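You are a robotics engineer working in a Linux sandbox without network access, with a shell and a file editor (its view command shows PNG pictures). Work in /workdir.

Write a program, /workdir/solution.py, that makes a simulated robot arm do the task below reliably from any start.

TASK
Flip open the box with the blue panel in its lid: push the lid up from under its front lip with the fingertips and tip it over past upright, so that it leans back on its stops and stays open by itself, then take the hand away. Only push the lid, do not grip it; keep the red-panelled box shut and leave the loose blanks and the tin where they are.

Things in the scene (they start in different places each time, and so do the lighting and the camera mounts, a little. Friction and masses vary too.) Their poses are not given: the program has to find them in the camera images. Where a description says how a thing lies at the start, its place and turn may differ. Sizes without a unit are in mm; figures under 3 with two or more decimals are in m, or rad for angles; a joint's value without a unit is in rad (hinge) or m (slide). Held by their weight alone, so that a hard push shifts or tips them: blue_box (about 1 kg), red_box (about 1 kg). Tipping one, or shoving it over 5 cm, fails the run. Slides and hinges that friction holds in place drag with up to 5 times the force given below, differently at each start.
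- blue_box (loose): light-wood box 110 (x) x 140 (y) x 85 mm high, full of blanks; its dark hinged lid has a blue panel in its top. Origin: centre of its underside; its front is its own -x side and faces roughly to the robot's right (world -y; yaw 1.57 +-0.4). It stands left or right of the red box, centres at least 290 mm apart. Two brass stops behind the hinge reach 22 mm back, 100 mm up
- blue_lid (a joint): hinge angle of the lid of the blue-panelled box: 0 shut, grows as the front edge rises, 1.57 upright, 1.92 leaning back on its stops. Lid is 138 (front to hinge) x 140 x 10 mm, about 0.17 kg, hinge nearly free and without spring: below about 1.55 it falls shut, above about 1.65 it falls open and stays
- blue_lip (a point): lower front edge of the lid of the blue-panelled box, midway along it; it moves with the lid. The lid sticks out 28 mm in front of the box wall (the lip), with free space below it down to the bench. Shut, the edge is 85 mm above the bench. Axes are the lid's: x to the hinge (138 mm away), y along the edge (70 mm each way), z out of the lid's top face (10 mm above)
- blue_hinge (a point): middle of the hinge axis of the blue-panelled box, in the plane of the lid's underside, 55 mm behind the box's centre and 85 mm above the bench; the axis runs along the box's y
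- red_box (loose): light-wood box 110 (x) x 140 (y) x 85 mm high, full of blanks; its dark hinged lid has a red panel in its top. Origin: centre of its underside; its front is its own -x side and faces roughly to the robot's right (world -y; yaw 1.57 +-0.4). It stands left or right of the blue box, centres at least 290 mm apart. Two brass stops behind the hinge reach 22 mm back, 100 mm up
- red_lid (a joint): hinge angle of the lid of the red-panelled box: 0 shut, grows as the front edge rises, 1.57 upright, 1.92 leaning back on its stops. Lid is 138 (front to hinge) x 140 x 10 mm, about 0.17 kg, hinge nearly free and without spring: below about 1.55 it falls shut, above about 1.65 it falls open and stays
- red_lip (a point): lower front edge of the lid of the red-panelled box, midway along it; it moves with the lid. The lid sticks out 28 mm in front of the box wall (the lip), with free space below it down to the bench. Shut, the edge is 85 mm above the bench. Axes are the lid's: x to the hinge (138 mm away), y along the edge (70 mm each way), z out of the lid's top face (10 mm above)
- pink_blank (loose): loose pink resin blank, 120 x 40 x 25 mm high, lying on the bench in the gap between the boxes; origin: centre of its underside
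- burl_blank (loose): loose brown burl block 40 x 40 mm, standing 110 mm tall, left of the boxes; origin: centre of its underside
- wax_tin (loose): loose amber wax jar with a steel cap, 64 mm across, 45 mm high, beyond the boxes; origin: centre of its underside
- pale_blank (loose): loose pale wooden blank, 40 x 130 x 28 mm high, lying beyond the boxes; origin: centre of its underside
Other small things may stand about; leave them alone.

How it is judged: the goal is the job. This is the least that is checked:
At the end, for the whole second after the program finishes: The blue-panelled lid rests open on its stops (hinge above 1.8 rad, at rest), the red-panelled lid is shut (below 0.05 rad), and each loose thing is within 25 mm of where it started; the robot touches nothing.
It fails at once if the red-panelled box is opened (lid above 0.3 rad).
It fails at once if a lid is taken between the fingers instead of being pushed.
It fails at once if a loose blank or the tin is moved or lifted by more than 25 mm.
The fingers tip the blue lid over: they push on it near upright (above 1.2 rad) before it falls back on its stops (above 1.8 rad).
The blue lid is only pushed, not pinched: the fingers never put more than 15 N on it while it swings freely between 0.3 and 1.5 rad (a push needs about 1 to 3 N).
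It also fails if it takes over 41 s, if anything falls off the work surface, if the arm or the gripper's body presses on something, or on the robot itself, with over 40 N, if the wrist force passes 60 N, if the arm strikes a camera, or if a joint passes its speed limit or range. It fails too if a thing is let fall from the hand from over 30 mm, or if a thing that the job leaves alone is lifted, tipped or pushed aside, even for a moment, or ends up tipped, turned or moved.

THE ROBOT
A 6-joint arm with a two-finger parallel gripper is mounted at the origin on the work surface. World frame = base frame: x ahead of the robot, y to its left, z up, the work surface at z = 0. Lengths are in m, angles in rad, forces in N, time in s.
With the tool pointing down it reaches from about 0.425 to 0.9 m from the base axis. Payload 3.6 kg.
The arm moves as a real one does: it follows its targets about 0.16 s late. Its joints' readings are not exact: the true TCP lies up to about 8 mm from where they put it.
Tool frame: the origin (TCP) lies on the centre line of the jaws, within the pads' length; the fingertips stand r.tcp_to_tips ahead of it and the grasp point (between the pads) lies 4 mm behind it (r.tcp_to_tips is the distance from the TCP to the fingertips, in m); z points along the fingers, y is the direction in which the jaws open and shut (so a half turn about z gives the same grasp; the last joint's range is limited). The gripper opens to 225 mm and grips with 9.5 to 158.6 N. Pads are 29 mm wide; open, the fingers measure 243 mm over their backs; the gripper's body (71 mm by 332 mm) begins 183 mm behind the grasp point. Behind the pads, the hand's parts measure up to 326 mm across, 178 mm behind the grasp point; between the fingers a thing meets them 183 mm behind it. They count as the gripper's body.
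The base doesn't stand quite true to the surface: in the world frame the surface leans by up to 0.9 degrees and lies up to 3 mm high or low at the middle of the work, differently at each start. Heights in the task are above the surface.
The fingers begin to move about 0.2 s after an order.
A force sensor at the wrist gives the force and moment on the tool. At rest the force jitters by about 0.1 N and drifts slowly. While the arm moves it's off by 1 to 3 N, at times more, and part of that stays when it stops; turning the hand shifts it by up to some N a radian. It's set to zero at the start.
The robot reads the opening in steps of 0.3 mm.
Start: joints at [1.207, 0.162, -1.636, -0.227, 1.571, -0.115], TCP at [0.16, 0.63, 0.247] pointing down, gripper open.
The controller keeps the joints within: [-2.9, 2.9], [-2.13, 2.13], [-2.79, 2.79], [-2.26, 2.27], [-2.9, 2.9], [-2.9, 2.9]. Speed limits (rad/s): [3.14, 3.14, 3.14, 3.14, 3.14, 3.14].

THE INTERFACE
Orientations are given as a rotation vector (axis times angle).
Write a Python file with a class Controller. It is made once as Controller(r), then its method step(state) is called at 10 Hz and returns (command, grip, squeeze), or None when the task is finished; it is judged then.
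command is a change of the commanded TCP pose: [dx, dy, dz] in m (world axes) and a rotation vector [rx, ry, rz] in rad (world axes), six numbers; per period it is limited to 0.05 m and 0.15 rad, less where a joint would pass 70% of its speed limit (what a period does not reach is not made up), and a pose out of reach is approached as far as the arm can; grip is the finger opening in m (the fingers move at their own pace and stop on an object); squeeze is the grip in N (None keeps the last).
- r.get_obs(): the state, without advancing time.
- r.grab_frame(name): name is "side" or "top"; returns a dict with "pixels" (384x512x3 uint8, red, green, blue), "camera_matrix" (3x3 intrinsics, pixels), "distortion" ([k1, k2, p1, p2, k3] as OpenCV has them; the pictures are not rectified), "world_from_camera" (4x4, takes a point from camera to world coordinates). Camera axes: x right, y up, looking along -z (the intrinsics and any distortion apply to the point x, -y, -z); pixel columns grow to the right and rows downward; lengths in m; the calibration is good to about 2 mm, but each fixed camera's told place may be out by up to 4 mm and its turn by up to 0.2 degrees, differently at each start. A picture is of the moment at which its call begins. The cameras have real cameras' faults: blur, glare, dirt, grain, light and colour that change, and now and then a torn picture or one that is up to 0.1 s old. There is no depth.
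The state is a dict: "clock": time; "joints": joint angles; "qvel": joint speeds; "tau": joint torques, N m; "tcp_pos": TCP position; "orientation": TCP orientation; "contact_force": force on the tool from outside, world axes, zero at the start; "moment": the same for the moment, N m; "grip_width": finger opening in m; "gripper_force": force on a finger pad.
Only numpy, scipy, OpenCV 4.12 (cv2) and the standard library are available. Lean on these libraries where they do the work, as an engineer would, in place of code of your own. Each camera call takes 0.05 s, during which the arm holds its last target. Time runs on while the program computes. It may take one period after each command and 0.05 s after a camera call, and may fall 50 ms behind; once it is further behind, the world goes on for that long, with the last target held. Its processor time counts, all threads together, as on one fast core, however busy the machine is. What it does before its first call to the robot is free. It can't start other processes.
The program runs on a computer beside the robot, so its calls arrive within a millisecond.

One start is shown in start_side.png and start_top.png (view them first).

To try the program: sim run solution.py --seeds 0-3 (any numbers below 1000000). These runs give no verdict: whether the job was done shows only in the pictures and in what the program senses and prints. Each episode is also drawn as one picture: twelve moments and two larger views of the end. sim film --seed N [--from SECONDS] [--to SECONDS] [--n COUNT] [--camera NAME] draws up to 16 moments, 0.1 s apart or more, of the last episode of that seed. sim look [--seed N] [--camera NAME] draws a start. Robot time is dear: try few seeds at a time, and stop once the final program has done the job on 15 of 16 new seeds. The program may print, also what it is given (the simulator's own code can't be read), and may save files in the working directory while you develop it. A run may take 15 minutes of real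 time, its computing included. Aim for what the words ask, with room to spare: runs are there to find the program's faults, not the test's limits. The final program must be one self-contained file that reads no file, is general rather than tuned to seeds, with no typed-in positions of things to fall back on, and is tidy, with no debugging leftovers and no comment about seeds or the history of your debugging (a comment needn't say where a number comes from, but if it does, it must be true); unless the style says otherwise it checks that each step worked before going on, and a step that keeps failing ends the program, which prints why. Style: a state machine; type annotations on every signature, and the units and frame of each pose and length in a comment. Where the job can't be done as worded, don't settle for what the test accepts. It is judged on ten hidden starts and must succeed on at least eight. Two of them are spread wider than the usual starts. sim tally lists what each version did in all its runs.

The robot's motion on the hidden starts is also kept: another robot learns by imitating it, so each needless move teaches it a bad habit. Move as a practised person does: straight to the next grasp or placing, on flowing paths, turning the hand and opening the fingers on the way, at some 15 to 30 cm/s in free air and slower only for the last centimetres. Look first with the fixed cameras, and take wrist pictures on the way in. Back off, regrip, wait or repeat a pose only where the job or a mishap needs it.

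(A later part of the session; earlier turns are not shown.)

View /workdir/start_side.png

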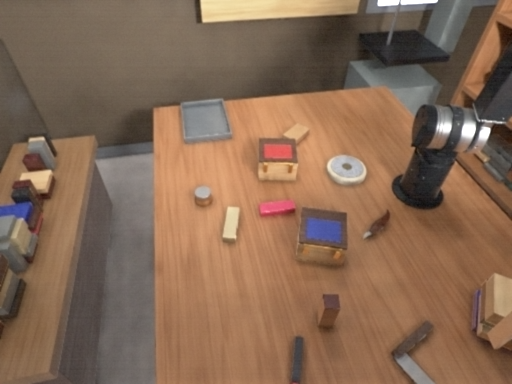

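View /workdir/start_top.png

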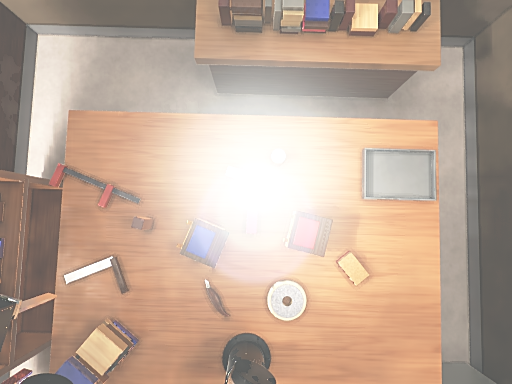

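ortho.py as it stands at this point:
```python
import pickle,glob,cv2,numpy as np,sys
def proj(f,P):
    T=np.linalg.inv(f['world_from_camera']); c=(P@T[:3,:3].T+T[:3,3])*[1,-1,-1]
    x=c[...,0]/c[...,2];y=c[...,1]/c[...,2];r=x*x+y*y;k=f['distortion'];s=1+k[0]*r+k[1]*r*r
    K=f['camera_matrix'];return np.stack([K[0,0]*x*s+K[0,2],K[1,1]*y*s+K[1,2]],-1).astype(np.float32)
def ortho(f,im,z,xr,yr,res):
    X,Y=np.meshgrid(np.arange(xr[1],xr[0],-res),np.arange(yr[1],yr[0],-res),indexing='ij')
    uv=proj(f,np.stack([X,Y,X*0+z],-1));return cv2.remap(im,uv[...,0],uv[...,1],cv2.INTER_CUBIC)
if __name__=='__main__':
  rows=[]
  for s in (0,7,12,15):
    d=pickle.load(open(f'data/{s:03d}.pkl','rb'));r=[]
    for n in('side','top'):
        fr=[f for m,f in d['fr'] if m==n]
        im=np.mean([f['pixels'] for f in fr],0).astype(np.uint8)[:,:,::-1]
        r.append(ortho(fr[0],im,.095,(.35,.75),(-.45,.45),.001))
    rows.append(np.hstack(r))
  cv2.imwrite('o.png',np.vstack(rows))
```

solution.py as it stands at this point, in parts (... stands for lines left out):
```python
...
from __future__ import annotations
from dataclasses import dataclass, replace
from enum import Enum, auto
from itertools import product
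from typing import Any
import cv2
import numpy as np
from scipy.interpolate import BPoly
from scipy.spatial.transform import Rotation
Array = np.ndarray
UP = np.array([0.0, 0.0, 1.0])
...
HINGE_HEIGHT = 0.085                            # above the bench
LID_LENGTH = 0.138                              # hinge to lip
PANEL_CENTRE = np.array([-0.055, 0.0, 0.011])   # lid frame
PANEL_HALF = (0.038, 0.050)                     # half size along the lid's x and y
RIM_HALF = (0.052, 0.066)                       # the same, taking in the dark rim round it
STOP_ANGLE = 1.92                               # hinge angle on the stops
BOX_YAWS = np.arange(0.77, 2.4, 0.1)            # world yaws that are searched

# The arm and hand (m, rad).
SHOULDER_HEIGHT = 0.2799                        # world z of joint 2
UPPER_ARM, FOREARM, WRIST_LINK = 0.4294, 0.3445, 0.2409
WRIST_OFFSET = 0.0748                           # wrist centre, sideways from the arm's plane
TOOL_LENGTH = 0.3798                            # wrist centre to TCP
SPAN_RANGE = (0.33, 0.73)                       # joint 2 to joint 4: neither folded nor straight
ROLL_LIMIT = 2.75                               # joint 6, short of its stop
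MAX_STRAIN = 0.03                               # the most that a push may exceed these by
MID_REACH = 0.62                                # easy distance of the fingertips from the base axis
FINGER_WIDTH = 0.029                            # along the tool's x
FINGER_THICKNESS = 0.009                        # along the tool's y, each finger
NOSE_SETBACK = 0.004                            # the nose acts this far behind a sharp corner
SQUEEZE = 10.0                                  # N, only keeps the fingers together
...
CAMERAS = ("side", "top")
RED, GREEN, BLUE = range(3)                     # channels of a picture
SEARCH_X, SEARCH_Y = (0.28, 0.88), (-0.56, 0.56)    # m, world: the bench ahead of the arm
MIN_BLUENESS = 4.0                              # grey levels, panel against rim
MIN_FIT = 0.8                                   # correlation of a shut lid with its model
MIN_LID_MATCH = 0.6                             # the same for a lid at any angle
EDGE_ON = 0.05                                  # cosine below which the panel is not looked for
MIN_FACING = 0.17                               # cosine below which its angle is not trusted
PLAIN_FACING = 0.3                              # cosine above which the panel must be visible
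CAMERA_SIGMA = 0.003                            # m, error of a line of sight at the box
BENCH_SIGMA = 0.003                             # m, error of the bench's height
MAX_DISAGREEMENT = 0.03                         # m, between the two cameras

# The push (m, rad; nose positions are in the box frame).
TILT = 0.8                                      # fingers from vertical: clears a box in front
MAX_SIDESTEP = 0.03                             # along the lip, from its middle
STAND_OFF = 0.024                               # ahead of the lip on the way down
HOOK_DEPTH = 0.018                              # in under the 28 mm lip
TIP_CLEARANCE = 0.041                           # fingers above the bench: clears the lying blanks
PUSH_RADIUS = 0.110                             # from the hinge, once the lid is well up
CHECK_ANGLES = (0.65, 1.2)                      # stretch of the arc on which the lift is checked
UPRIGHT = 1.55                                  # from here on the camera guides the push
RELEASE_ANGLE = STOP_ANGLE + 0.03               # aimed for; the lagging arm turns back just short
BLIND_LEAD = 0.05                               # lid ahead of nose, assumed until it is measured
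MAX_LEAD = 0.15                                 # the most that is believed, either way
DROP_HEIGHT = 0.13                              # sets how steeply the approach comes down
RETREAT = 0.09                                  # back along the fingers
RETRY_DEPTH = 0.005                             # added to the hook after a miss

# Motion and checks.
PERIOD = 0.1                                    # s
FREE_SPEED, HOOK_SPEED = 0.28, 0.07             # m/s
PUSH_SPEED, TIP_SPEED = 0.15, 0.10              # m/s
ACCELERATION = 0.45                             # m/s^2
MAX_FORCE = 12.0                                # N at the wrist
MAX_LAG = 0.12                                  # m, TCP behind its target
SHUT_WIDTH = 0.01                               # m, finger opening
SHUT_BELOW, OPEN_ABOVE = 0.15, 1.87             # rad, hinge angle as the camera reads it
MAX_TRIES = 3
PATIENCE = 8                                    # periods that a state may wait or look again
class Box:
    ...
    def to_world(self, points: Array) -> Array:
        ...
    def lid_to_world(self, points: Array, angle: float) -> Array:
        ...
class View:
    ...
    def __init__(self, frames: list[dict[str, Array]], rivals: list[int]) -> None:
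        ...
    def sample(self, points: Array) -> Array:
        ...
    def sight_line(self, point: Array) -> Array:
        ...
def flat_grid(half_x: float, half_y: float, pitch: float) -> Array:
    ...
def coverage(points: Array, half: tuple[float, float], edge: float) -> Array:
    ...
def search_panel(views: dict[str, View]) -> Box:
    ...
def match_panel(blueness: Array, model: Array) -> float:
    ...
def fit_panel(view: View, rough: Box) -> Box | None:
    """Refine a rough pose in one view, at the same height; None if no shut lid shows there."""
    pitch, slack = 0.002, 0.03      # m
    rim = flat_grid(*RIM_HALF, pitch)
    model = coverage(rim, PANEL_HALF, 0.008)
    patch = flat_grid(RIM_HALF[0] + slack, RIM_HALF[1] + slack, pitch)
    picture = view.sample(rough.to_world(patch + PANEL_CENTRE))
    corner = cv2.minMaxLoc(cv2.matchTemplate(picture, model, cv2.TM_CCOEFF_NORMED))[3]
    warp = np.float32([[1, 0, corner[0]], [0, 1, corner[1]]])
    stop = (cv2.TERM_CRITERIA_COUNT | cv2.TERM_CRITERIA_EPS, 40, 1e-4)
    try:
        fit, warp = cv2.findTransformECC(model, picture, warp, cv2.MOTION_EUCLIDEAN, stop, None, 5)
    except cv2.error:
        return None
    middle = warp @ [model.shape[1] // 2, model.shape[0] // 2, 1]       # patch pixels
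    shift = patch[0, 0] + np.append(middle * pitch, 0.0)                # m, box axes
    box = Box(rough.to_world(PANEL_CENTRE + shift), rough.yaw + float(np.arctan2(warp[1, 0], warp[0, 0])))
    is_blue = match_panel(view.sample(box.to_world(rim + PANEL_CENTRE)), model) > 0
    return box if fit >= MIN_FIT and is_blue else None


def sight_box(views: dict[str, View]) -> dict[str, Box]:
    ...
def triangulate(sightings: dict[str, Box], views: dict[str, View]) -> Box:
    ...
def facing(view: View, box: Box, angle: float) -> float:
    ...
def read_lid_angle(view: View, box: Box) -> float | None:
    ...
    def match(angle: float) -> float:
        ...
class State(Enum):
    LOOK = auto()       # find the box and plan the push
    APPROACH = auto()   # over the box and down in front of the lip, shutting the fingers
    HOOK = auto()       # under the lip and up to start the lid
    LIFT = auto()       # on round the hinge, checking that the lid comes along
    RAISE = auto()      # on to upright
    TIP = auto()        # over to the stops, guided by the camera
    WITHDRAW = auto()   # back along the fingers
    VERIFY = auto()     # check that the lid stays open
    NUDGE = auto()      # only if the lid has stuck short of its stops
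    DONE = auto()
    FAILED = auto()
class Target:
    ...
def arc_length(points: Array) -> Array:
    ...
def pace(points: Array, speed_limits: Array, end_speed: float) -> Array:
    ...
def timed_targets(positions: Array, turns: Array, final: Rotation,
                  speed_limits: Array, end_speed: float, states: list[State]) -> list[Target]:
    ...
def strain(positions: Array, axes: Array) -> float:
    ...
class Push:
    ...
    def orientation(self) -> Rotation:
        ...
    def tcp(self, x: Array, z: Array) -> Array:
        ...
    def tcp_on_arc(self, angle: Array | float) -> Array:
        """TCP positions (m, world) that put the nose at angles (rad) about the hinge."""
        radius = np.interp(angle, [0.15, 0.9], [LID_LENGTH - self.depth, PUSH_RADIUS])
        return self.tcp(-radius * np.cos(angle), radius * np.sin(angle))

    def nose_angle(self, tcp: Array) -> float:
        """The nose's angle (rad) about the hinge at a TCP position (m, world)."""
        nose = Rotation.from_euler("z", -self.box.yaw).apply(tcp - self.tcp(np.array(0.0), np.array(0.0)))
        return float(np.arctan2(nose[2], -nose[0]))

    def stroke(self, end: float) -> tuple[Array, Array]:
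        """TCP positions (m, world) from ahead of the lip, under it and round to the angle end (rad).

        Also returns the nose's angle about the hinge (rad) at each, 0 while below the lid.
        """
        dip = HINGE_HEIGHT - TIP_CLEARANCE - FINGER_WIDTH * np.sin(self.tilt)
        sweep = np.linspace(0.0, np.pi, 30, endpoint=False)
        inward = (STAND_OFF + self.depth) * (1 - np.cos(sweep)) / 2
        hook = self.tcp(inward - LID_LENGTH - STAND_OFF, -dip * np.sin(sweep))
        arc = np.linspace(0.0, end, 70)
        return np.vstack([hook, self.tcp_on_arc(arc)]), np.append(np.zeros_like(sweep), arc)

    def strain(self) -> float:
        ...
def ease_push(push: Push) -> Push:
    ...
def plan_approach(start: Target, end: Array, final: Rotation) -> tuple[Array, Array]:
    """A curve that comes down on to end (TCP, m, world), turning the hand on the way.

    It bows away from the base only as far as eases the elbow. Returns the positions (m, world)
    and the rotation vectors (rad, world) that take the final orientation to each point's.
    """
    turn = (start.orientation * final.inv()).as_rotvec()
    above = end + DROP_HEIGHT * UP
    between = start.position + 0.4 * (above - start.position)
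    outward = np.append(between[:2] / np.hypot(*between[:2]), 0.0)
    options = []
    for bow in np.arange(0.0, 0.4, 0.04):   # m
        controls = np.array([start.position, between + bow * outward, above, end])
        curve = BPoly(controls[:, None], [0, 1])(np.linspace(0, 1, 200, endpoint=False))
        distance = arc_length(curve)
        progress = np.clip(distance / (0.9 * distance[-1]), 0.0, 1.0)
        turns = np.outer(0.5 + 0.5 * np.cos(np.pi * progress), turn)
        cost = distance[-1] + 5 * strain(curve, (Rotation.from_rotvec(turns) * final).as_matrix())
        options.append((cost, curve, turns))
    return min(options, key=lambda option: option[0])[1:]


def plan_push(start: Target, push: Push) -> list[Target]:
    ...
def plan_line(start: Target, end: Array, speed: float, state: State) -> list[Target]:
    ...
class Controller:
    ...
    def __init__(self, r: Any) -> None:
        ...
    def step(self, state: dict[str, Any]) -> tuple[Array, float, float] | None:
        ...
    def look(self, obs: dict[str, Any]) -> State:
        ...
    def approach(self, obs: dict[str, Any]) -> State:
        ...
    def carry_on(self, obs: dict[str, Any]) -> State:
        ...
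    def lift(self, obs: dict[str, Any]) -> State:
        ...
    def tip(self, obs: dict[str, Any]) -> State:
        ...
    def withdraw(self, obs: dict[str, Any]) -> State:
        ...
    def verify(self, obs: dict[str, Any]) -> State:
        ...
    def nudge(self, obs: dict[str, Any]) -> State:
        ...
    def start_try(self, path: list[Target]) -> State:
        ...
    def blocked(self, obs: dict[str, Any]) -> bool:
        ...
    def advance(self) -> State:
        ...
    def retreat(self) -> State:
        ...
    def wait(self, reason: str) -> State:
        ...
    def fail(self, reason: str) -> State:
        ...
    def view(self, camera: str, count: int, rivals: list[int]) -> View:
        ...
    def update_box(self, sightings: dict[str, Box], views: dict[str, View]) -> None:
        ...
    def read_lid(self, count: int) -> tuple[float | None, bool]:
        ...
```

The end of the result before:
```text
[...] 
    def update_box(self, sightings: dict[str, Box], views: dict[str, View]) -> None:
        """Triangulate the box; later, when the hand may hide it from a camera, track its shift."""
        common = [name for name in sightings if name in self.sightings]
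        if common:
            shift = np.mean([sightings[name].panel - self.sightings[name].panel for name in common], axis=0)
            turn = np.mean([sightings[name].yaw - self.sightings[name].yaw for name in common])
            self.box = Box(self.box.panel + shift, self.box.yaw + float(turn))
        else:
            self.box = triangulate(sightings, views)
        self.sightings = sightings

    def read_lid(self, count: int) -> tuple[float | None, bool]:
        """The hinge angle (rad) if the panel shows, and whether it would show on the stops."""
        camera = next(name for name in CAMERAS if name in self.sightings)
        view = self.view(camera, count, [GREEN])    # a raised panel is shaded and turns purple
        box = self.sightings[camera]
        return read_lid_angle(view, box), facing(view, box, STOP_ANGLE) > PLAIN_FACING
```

```bash
cd /workdir; python3 - <<'E'
s=open('solution.py').read()
s=s.replace('UPPER_ARM, FOREARM, WRIST_LINK = 0.4294, 0.3445, 0.2409','WRIST_LINK = 0.2409                             # joint 4 to the wrist centre')
s=s.replace('''    box = Box(rough.to_world(PANEL_CENTRE + shift), rough.yaw + float(np.arctan2(warp[1, 0], warp[0, 0])))
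''','''    turn = float(np.arctan2(warp[1, 0], warp[0, 0]))                    # rad
    box = Box(rough.to_world(PANEL_CENTRE + shift), rough.yaw + turn)
''')
open('solution.py','w').write(s)
E
cat > clear.py <<'E'
import numpy as np,solution as S,ik
from scipy.spatial.transform import Rotation as R
rng=np.random.default_rng(1);st=S.Target(None,np.array([.16,.63,.246]),R.from_rotvec([2.4795,1.9284,0]))
F=np.array([[a,b,c] for a in(-.0145,.0145) for b in(-.012,0,.012) for c in np.arange(.008,-.18,-.008)])
B=np.array([[a,b,-.187] for a in(-.036,.036) for b in(-.166,.166)])
out=[]
for i in range(150):
    b=S.Box(np.array([rng.uniform(.40,.69),rng.uniform(-.37,.32),.096]),rng.uniform(1.07,2.07))
    p=S.ease_push(S.Push(b,.008,.018));path=S.plan_push(st,p)
    path+=[S.Target(S.State.TIP,p.tcp_on_arc(a),p.orientation()) for a in np.arange(1.64,2.05,.09)];path+=S.plan_line(path[-1],path[-1].position-p.orientation().apply([0,0,.09]),.28,S.State.WITHDRAW)
    Q=np.array([ik.ik(x.position,x.orientation.as_matrix())[0] for x in path])
    W=lambda ts,P:np.vstack([t.position+t.orientation.apply(P) for t in ts])
    A=W([t for t in path if t.state==S.State.APPROACH],F);L=(A-b.panel)@R.from_euler('z',b.yaw).as_matrix()+S.PANEL_CENTRE
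    lid=np.linalg.norm(np.maximum(np.abs(L-[-.058,0,-.035])-[.08,.07,.048],0),axis=1).min()
    A=W(path,F);r=np.linalg.norm(A[:,:2]-b.panel[:2],axis=1)
    far=A[r>.29-.092][:,2].min()
    out.append([lid,far,W(path,B)[:,2].min(),A[:,2].min(),p.strain(),Q[:,2].min(),Q[:,2].max(),Q[:,5].min(),abs(np.diff(Q,axis=0)).max()*10])
out=np.array(out);np.set_printoptions(precision=3,suppress=True)
print('lid-gap, z over other box, body z, tip z, strain, q3min,q3max,q6min,qd');print(out.min(0));print(out.max(0));print((out[:,4]>.03).sum())
E
python3 clear.py
```

```text
lid-gap, z over other box, body z, tip z, strain, q3min,q3max,q6min,qd
[ 0.011  0.12   0.162  0.041  0.    -2.554 -1.645 -2.752  0.867]
[ 0.019  0.156  0.183  0.041  0.    -2.114 -0.672 -1.882  1.869]
0
```

```bash
cd /workdir; sim run solution.py --seeds 100-107 | grep -v "printed:"
```

```text
seed 100: ran (9.4 s, 0.15 s of it while the program computed)
  peaks (forces smoothed over 0.04 s; joint_speed as a share of its limit): {'wrist_N': 3.27, 'joint_speed': 0.46}
    The blue lid is open: it stands at 1.93 rad.
seed 101: ran (10.36 s, 0.16 s of it while the program computed)
  peaks (forces smoothed over 0.04 s; joint_speed as a share of its limit): {'wrist_N': 3.17, 'joint_speed': 0.38}
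    The blue lid is open: it stands at 2.00 rad.
seed 102: ran (9.04 s, 0.14 s of it while the program computed)
  peaks (forces smoothed over 0.04 s; joint_speed as a share of its limit): {'wrist_N': 3.16, 'joint_speed': 0.39}
    The blue lid is open: its panel has turned past the camera's line of sight.
seed 103: ran (10.62 s, 0.12 s of it while the program computed)
  peaks (forces smoothed over 0.04 s; joint_speed as a share of its limit): {'wrist_N': 2.79, 'joint_speed': 0.39}
    The blue lid is open: it stands at 1.96 rad.
seed 104: ran (9.22 s, 0.12 s of it while the program computed)
  peaks (forces smoothed over 0.04 s; joint_speed as a share of its limit): {'wrist_N': 3.51, 'joint_speed': 0.39}
    The blue lid is open: it stands at 1.93 rad.
seed 105: ran (9.07 s, 0.12 s of it while the program computed)
  peaks (forces smoothed over 0.04 s; joint_speed as a share of its limit): {'wrist_N': 3.11, 'joint_speed': 0.36}
    The blue lid is open: its panel has turned past the camera's line of sight.
seed 106: ran (10.42 s, 0.12 s of it while the program computed)
  peaks (forces smoothed over 0.04 s; joint_speed as a share of its limit): {'wrist_N': 2.91, 'joint_speed': 0.34}
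    The blue lid is open: it stands at 1.95 rad.
seed 107: ran (9.23 s, 0.13 s of it while the program computed)
  peaks (forces smoothed over 0.04 s; joint_speed as a share of its limit): {'wrist_N': 3.22, 'joint_speed': 0.43}
    The blue lid is open: its panel has turned past the camera's line of sight.
seed 100 drawn, picture: /workdir/pics/film_45_100.png
seed 101 drawn, picture: /workdir/pics/film_45_101.png
seed 102 drawn, picture: /workdir/pics/film_45_102.png
seed 103 drawn, picture: /workdir/pics/film_45_103.png
seed 104 drawn, picture: /workdir/pics/film_45_104.png
seed 105 drawn, picture: /workdir/pics/film_45_105.png
seed 106 drawn, picture: /workdir/pics/film_45_106.png
seed 107 drawn, picture: /workdir/pics/film_45_107.png
8 run
```

```bash
cd /workdir; cat > ends.py <<'E'
import sys,cv2,numpy as np
r=[]
for f in sys.argv[1:]:
    im=cv2.imread(f);st=cv2.resize(im[0:225,0:300],(600,450))
    r.append(np.hstack([st[110:400,150:450],im[675:,600:][110:400,150:450],im[675:,:600][130:420,130:470]]))
cv2.imwrite('o.png',np.vstack([np.hstack(r[i:i+2]) for i in range(0,len(r),2)]))
E
python3 ends.py pics/film_45_10?.png; sim film --seed 101 --from 4.4 --to 8.9 --n 16
```

View /workdir/o.png

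```text
picture: /workdir/pics/part_0_101.png
```

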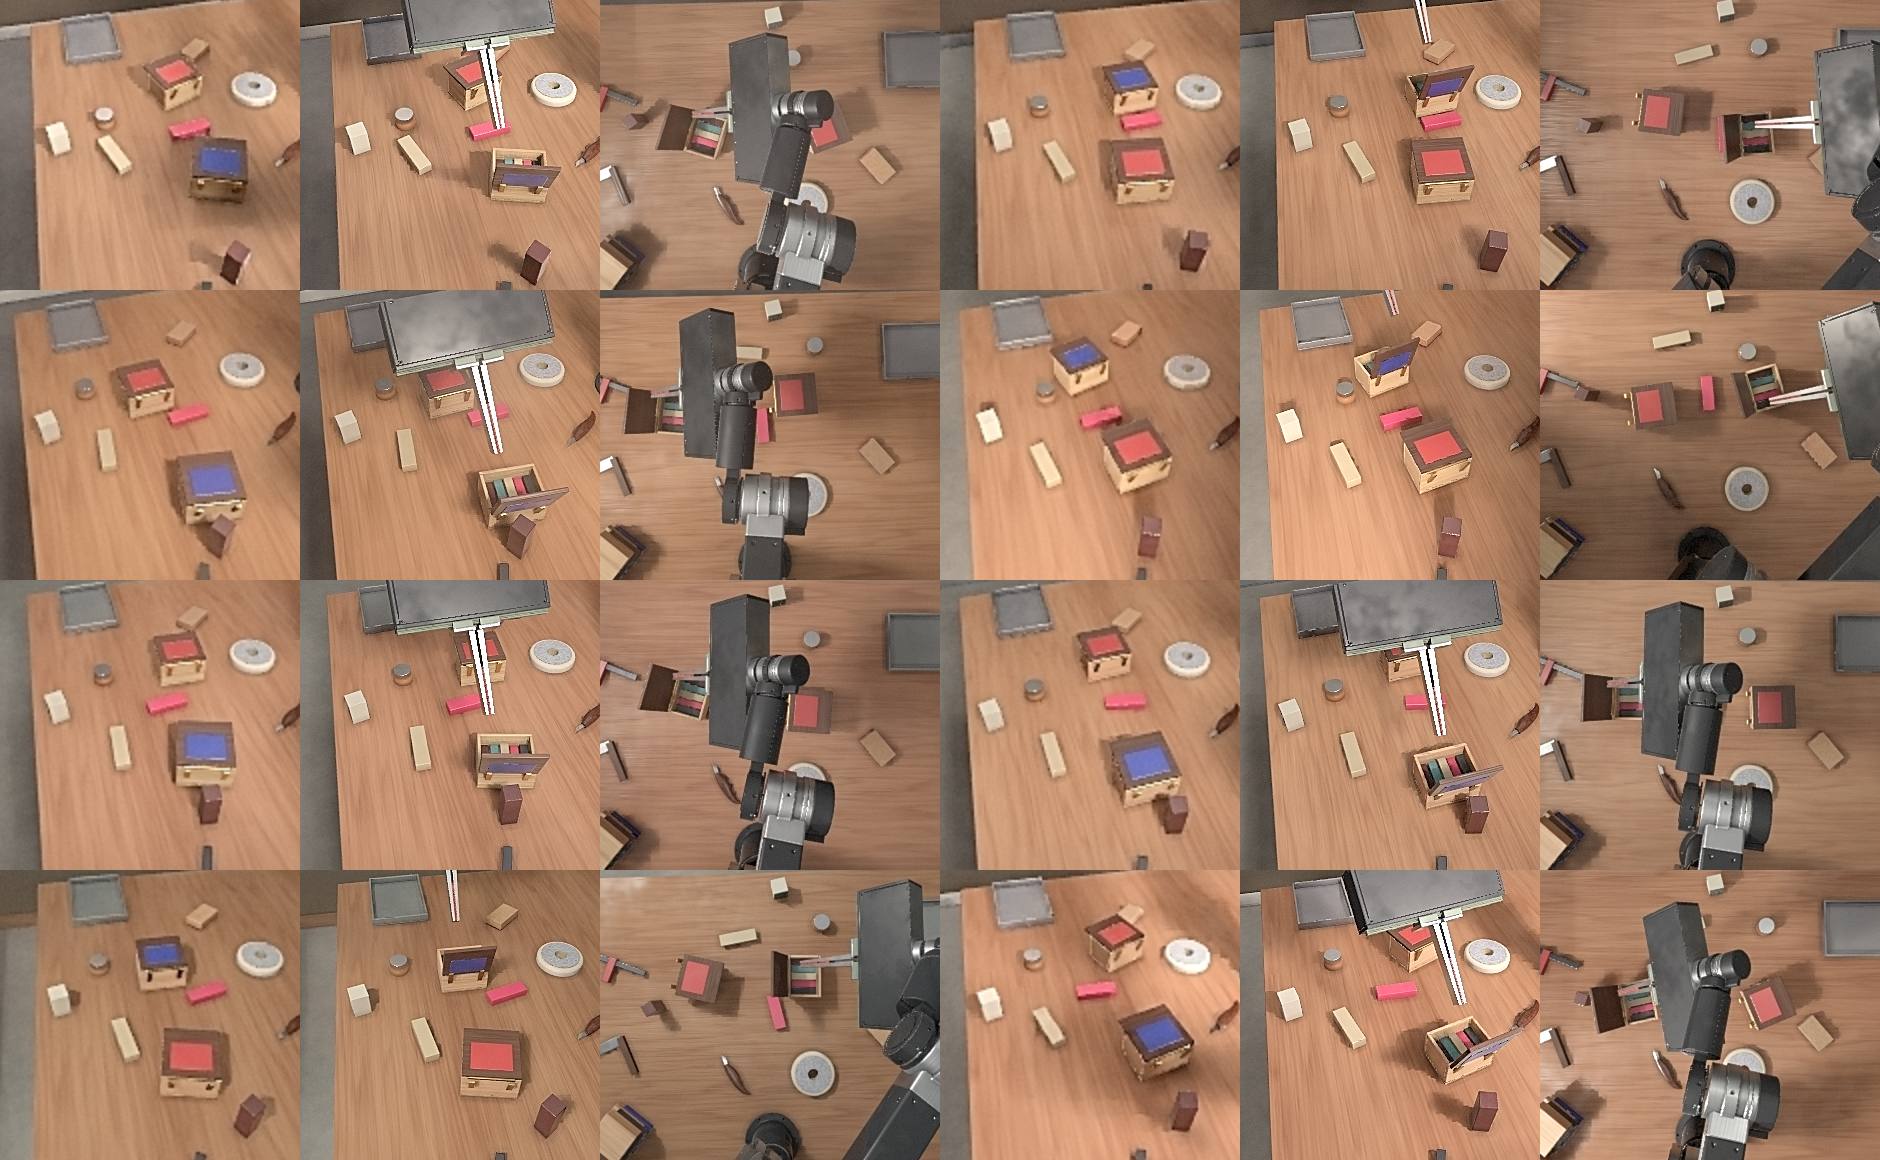

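```bash
cd /workdir; cat solution.py devtail.py > dev.py; sim run dev.py --seeds 101 | grep -v drawn; python3 - <<'E'
import pickle,glob,numpy as np,cv2,solution as S
from ortho import proj
d=pickle.load(open(sorted(glob.glob('logs/*'))[-1],'rb'));b=S.Box(*d['box']);f=np.array([np.cos(b.yaw),np.sin(b.yaw),0]);print(d['sight'])
print(' '.join(f"{s[0]}{o['contact_force']@f:+.1f}" for s,o,t in d['log'] if s!='APPROACH'))
bs=S.Box(*d['sight']['side']);r=[]
for st in('LOOK','LIFT','TIP','VERIFY'):
    fr=[x for s,n,x in d['fr'] if s==st and n=='side'][-1]
    Y,Z=np.meshgrid(np.arange(-.1,.1,.0005),np.arange(.03,-.12,-.0005));uv=proj(fr,bs.to_world(np.stack([Y*0,Y,Z],-1)))
    im=cv2.remap(fr['pixels'][:,:,::-1].copy(),uv[...,0],uv[...,1],cv2.INTER_CUBIC);cv2.rectangle(im,(60,60),(340,230),(0,255,0),1);r.append(im)
cv2.imwrite('o.png',np.hstack(r))
E
```

View /workdir/o.png

View /workdir/pics/part_0_101.png

```text
seed 101: ran (10.41 s, 0.16 s of it while the program computed)
  peaks (forces smoothed over 0.04 s; joint_speed as a share of its limit): {'wrist_N': 3.17, 'joint_speed': 0.38}
  printed:
    0.00 APPROACH; 4.56 HOOK; 6.36 LIFT; 6.81 RAISE; 7.01 TIP; 7.86 WITHDRAW; 8.81 VERIFY; The blue lid is open: it stands at 2.00 rad.
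    8.91 DONE;    [('L', 1.03), ('T', 1.46), ('T', 1.58), ('T', 1.65), ('T', 1.73), ('T', 1.81), ('T', 1.89), ('V', 2.0)] [ 0.06   0.039  0.016  0.007 -0.002 -0.009] reached 1.94 skew 0.0
      box [ 0.459 -0.159  0.096] 1.64 ['side', 'top']
1 run
{'side': (array([ 0.45997102, -0.15904917,  0.096     ]), 1.6364380736649036), 'top': (array([ 0.45770656, -0.1590629 ,  0.096     ]), 1.646603865623474)}
L+0.0 H-1.4 H-0.3 H-1.4 H-0.4 H-0.9 H-0.7 H-0.1 H+0.1 H+0.2 H+0.6 H-2.9 H-0.3 H+0.3 H-0.8 H-0.5 H-0.6 H-1.1 H-2.9 L-1.4 L-3.3 L-1.7 L-2.1 R-2.0 R-1.4 T+0.3 T-0.8 T-1.3 T-1.2 T-0.1 T+0.8 W+0.9 W+0.0 W+1.8 W+0.7 W+1.5 W-0.3 W-0.6 W-1.1 W-0.8 V-0.5
```

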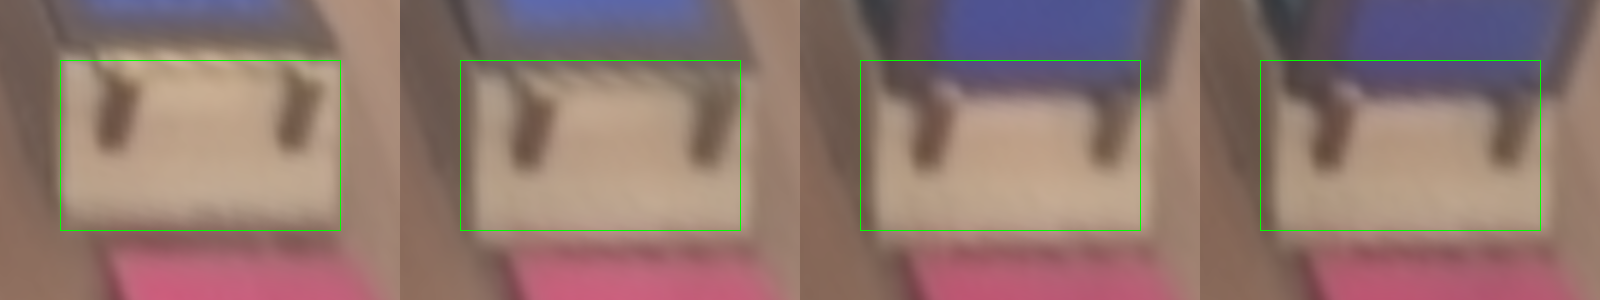

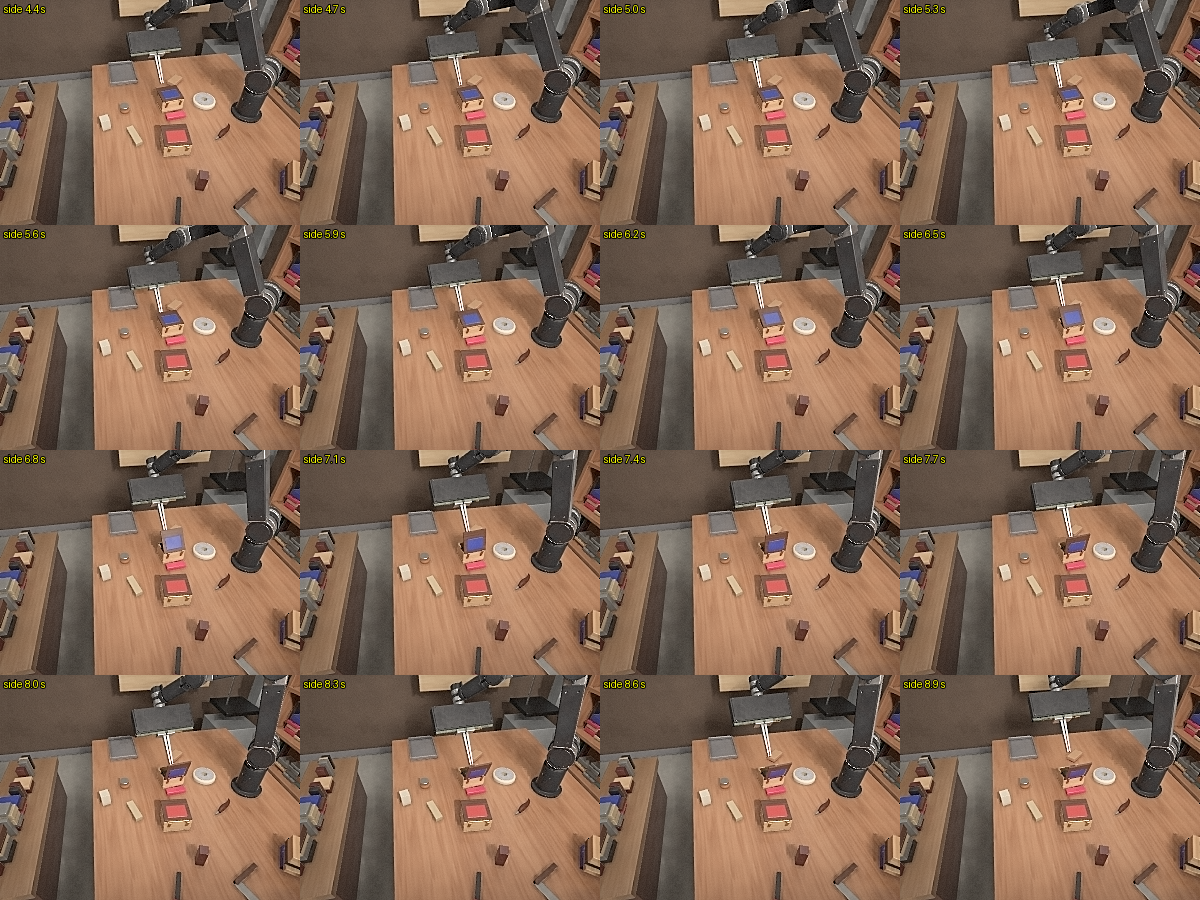

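```bash
cd /workdir; cat > shift.py <<'E'
import pickle,glob,numpy as np,cv2,sys
def g(f): a=cv2.cvtColor(f['pixels'],cv2.COLOR_RGB2GRAY).astype(np.float32);a=np.log(a+10);return cv2.GaussianBlur(a,(0,0),1)-cv2.GaussianBlur(a,(0,0),6)
w=cv2.createHanningWindow((200,260),cv2.CV_32F)
for fn in sorted(glob.glob('logs/*')):
    d=pickle.load(open(fn,'rb'));fr=[(s,x) for s,n,x in d['fr'] if n=='side'];a=g(fr[0][1])[110:370,0:200]
    o=[]
    for s,x in fr[1:]:
        try: W=cv2.findTransformECC(a.copy(),g(x)[110:370,0:200].copy(),np.eye(2,3,dtype=np.float32),cv2.MOTION_TRANSLATION,(3,50,1e-5),None,3)[1];o.append(f'{s[0]}{W[0,2]:+.1f},{W[1,2]:+.1f}')
        except cv2.error:o.append('x')
    print(fn[-7:-4],*o[:4],'..',*o[-4:],np.abs(fr[0][1]['world_from_camera']-fr[-1][1]['world_from_camera']).max())
A=fr[0][1]['pixels'];B=fr[-1][1]['pixels'];t=[x for s,n,x in d['fr'] if n=='top']
def ov(a,b): a,b=g(a),g(b);return np.clip(128+500*np.dstack([a,b,b]),0,255).astype(np.uint8)
cv2.imwrite('o.png',cv2.resize(np.hstack([ov(fr[0][1],fr[-1][1]),ov(t[0],t[-1])]),None,fx=2,fy=2))
E
python3 shift.py
```

View /workdir/o.png

```text
000 L+0.0,-0.1 L-0.0,+0.0 L-0.0,+0.0 V-0.0,-0.0 .. L-0.0,+0.0 V-0.0,-0.0 V+0.0,-0.1 V-0.0,-0.0 0.0
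001 L-0.0,+0.0 L-0.0,+0.0 L-0.0,+0.1 V-0.0,+0.0 .. V+0.0,-0.0 V-0.0,-0.0 V-0.0,+0.0 V-0.0,+0.0 0.0
002 L+0.0,+0.0 L-0.0,-0.0 L-0.0,-0.1 T-0.0,-0.1 .. T-0.0,-0.0 V-0.0,-0.1 V-0.0,-0.1 V-0.0,-0.1 0.0
003 L+0.0,+0.0 L-0.0,+0.0 L-0.0,-0.0 T-0.0,+0.0 .. T-0.0,-0.0 V-0.0,+0.0 V-0.0,+0.0 V-0.0,+0.0 0.0
004 L+0.0,-0.0 L+0.0,-0.0 L-0.0,+0.0 T+0.0,+0.0 .. T-0.0,-0.0 V-0.0,+0.0 V-0.0,-0.0 V+0.0,+0.0 0.0
005 L-0.0,-0.0 L-0.0,-0.0 L-0.0,-0.0 T-0.0,+0.0 .. T-0.0,+0.0 V-0.0,+0.0 V-0.0,+0.0 V-0.0,+0.0 0.0
006 L+0.0,-0.1 L+0.0,-0.0 L-0.0,-0.0 T-0.0,-0.0 .. T-0.0,-0.0 V-0.0,-0.1 V-0.0,-0.1 V-0.0,-0.1 0.0
007 L+0.0,+0.0 L+0.0,+0.0 L+0.0,+0.0 T+0.0,+0.0 .. T+0.0,-0.0 V+0.0,-0.0 V+0.0,-0.0 V+0.0,-0.0 0.0
008 L+0.0,+0.0 L-0.0,-0.0 L-0.0,-0.0 T-0.0,-0.1 .. T-0.0,-0.1 V-0.0,-0.0 V-0.0,-0.1 V-0.0,-0.1 0.0
009 L+0.0,-0.0 L+0.0,-0.0 L-0.0,+0.0 T-0.0,+0.0 .. T-0.0,+0.0 V-0.0,+0.0 V+0.0,-0.0 V-0.0,-0.0 0.0
010 L+0.0,+0.0 L-0.0,+0.0 L-0.0,+0.0 T-0.0,-0.0 .. T-0.0,+0.0 V-0.0,-0.0 V-0.0,+0.0 V-0.0,+0.0 0.0
011 L-0.0,+0.0 L-0.0,+0.0 L-0.0,-0.0 T-0.0,+0.0 .. T-0.0,+0.0 V+0.0,+0.0 V-0.0,-0.0 V+0.0,-0.0 0.0
012 L-0.0,+0.0 L-0.0,-0.0 L-0.0,+0.0 T-0.0,+0.0 .. T-0.0,+0.0 V-0.0,+0.0 V-0.0,+0.0 V-0.0,+0.0 0.0
013 L+0.0,+0.0 L-0.0,-0.0 L-0.0,-0.0 T-0.0,-0.1 .. T-0.0,-0.1 V-0.0,-0.1 V-0.0,-0.1 V+0.0,-0.0 0.0
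014 L+0.0,-0.0 L+0.0,-0.0 L-0.0,+0.0 T-0.0,+0.0 .. T-0.0,-0.0 V-0.0,+0.0 V+0.0,+0.0 V-0.0,-0.0 0.0
015 L+0.0,+0.0 L-0.0,+0.0 L+0.0,-0.0 T-0.0,+0.0 .. T-0.0,+0.0 V-0.0,+0.0 V-0.0,-0.0 V-0.0,+0.0 0.0
016 L-0.0,+0.0 L-0.0,+0.0 L-0.0,+0.1 V-0.0,+0.0 .. T-0.0,-0.1 V-0.0,-0.0 V-0.0,-0.0 V-0.0,-0.0 0.0
017 L+0.0,-0.1 L-0.0,+0.0 L+0.0,-0.1 V-0.0,-0.1 .. T-0.0,+0.0 V-0.0,-0.0 V-0.0,-0.1 V+0.0,-0.0 0.0
018 L+0.0,-0.0 L+0.0,-0.0 L-0.0,+0.0 T-0.0,+0.0 .. V-0.0,-0.0 V-0.0,+0.0 V-0.0,+0.0 V-0.0,+0.0 0.0
019 L-0.0,+0.0 L-0.0,+0.0 L-0.0,+0.0 T-0.0,-0.0 .. T-0.0,-0.0 V-0.0,-0.0 V-0.0,-0.0 V-0.0,-0.0 0.0
```

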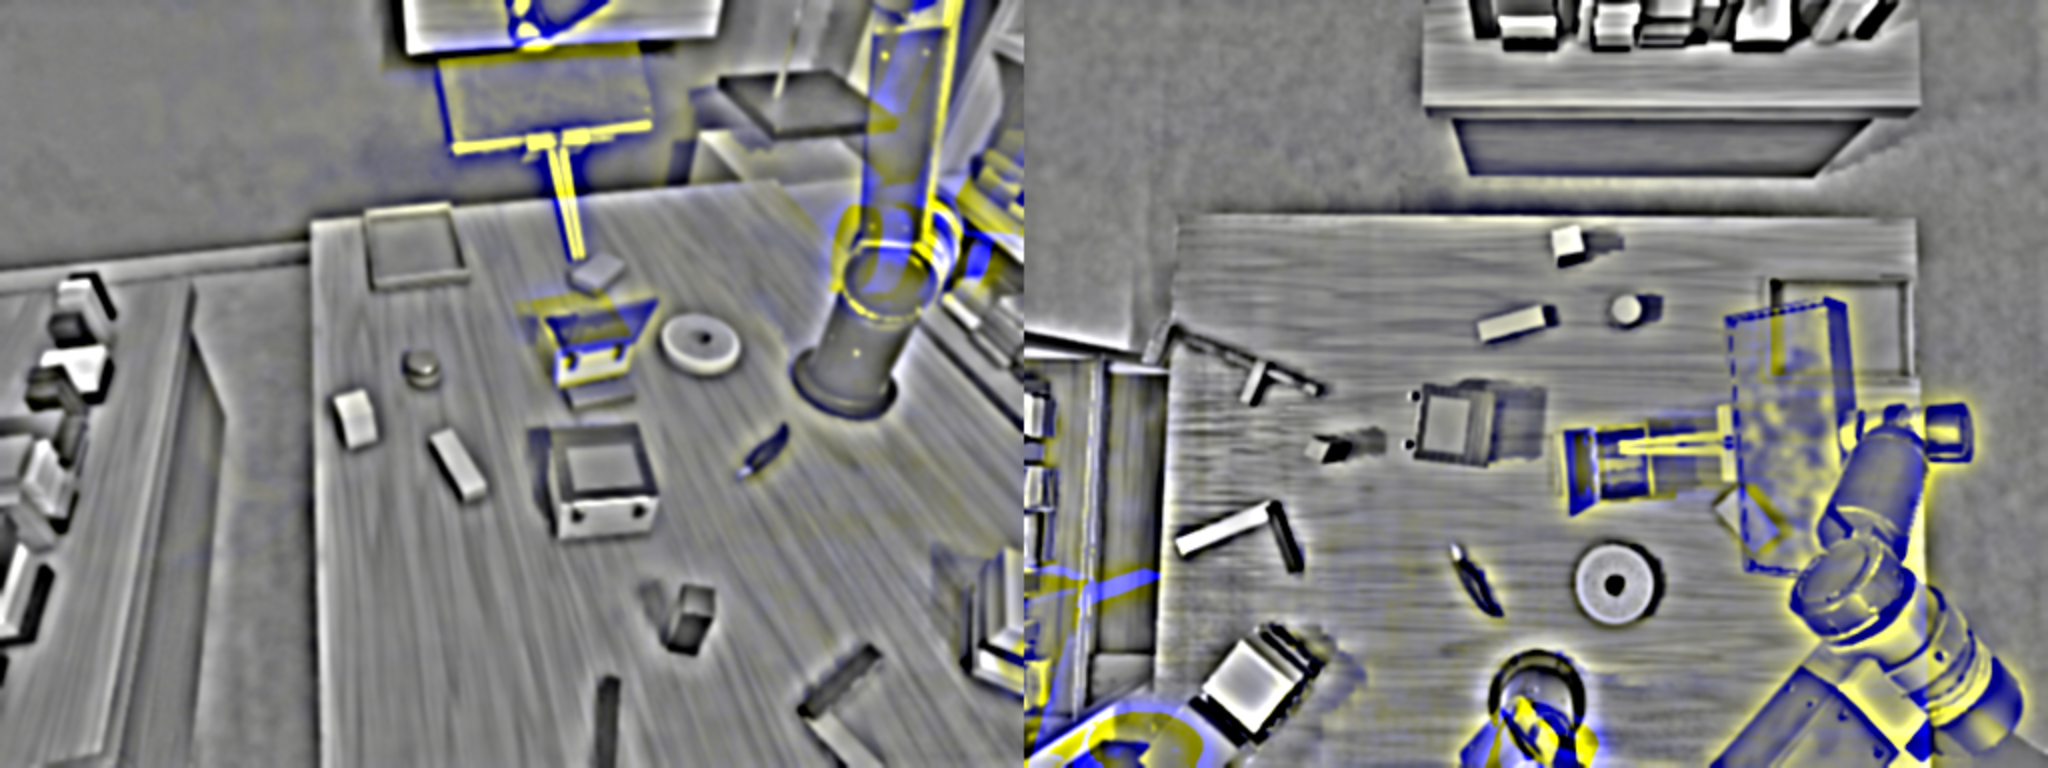

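```bash
cd /workdir; cat > slide.py <<'E'
import pickle,glob,numpy as np,cv2,sys,solution as S
from ortho import proj
def g(fs): a=np.log(np.median([f['pixels'].astype(np.float32).mean(2) for f in fs],0)+10).astype(np.float32);return a-cv2.GaussianBlur(a,(0,0),8)
for fn in sorted(glob.glob('logs/*'))[int(sys.argv[1]):]:
    d=pickle.load(open(fn,'rb'));b=S.Box(*d['sight']['side']);A=[x for s,n,x in d['fr'] if n=='side' and s=='LOOK'][:3];B=[x for s,n,x in d['fr'] if n=='side' and s=='VERIFY'][-3:]
    Y,Z=np.meshgrid(np.arange(-.08,.08,.002),np.arange(-.035,-.09,-.002));P=np.stack([Y*0,Y,Z],-1)
    def sm(im,o): uv=proj(A[0],b.to_world(P+o));return cv2.remap(im,uv[...,0],uv[...,1],cv2.INTER_CUBIC)
    t=sm(g(A),0);I=g(B);best=max((cv2.computeECC(t,sm(I,[x/1e3,y/1e3,0])),x,y) for x in range(-4,15) for y in range(-8,9))
    print(fn[-7:-4],b.panel[:2].round(2),'corr %.2f slide along %d across %d mm'%best)
E
python3 slide.py 0
python3 - <<'E'
s=open('solution.py').read()
def rep(a,b):
    global s
    assert s.count(a)==1,a
    s=s.replace(a,b)
rep('''        """TCP positions (m, world) that put the nose at angles (rad) about the hinge."""
        radius = np.interp(angle, [0.15, 0.9], [LID_LENGTH - self.depth, PUSH_RADIUS])''','''        """TCP positions (m, world) that put the nose at angles (rad) about the hinge.

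        The nose moves inward only once the lip has lifted off the fingers' sloping backs.
        """
        radius = np.interp(angle, [0.65, 1.3], [LID_LENGTH - self.depth, PUSH_RADIUS])''')
i=s.index("        Also returns the nose's angle about");j=s.index("        arc = np.linspace(0.0, end, 70)")
s=s[:i]+'''        The nose goes fully in before it rises, or the fingers would wedge the box along.
        Also returns the nose's angle about the hinge (rad) at each, 0 while below the lid.
        """
        front, inner = -LID_LENGTH - STAND_OFF, -LID_LENGTH + self.depth
        low = TIP_CLEARANCE + FINGER_WIDTH * np.sin(self.tilt) - HINGE_HEIGHT
        controls = np.array([(front, 0.0)] + [(front, low)] * 3 + [(inner, low)] * 8 + [(inner, 0.0)])
        hook = self.tcp(*bezier(controls, 40).T)
'''+s[j:]
rep('np.append(np.zeros_like(sweep), arc)','np.append(np.zeros(len(hook)), arc)')
rep('curve = BPoly(controls[:, None], [0, 1])(np.linspace(0, 1, 200, endpoint=False))','curve = bezier(controls, 200)')
rep('def pace(','''def bezier(controls: Array, count: int) -> Array:
    """Points (m) on the Bezier curve of the control points, leaving out its last one."""
    return BPoly(controls[:, None], [0, 1])(np.linspace(0, 1, count, endpoint=False))


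def pace(''')
rep('TIP_CLEARANCE = 0.041','TIP_CLEARANCE = 0.040')
rep('HOOK_SPEED = 0.28, 0.07','HOOK_SPEED = 0.28, 0.06')
open('solution.py','w').write(s)
import solution as S,numpy as np
f,i,l=-162,-120,-24.2
print(S.bezier(np.array([(f,0)]+[(f,l)]*3+[(i,l)]*8+[(i,0)]),40)[::2].round(1).tolist())
E
```

```text
000 [ 0.55 -0.34] corr 0.98 slide along 5 across -2 mm
001 [0.62 0.27] corr 0.88 slide along 3 across 0 mm
002 [0.54 0.25] corr 0.88 slide along 6 across 3 mm
003 [ 0.6  -0.23] corr 0.91 slide along 4 across -3 mm
004 [ 0.61 -0.23] corr 0.99 slide along 6 across -2 mm
005 [ 0.54 -0.29] corr 0.98 slide along 6 across 0 mm
006 [0.64 0.1 ] corr 0.96 slide along 3 across 0 mm
007 [ 0.56 -0.21] corr 0.98 slide along 6 across -2 mm
008 [0.54 0.25] corr 0.90 slide along 6 across 3 mm
009 [ 0.61 -0.23] corr 0.98 slide along 7 across -2 mm
010 [ 0.6  -0.23] corr 0.93 slide along 3 across -3 mm
011 [0.62 0.27] corr 0.87 slide along 1 across 0 mm
012 [ 0.6  -0.29] corr 0.97 slide along 4 across -3 mm
013 [0.54 0.25] corr 0.90 slide along 6 across 3 mm
014 [ 0.61 -0.23] corr 0.98 slide along 7 across -2 mm
015 [ 0.6  -0.23] corr 0.93 slide along 3 across -3 mm
016 [0.62 0.27] corr 0.87 slide along 3 across -1 mm
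017 [ 0.55 -0.34] corr 0.98 slide along 6 across -2 mm
018 [ 0.61 -0.23] corr 0.98 slide along 7 across -2 mm
019 [ 0.46 -0.16] corr 0.97 slide along 8 across 4 mm
[[-162.0, 0.0], [-161.9, -11.1], [-160.9, -17.4], [-158.1, -20.8], [-153.4, -22.5], [-147.2, -23.4], [-140.7, -23.9], [-134.6, -24.1], [-129.5, -24.1], [-125.6, -24.2], [-123.1, -24.2], [-121.5, -24.2], [-120.6, -24.1], [-120.2, -24.1], [-120.1, -23.9], [-120.0, -23.4], [-120.0, -22.5], [-120.0, -20.8], [-120.0, -17.4], [-120.0, -11.1]]
```

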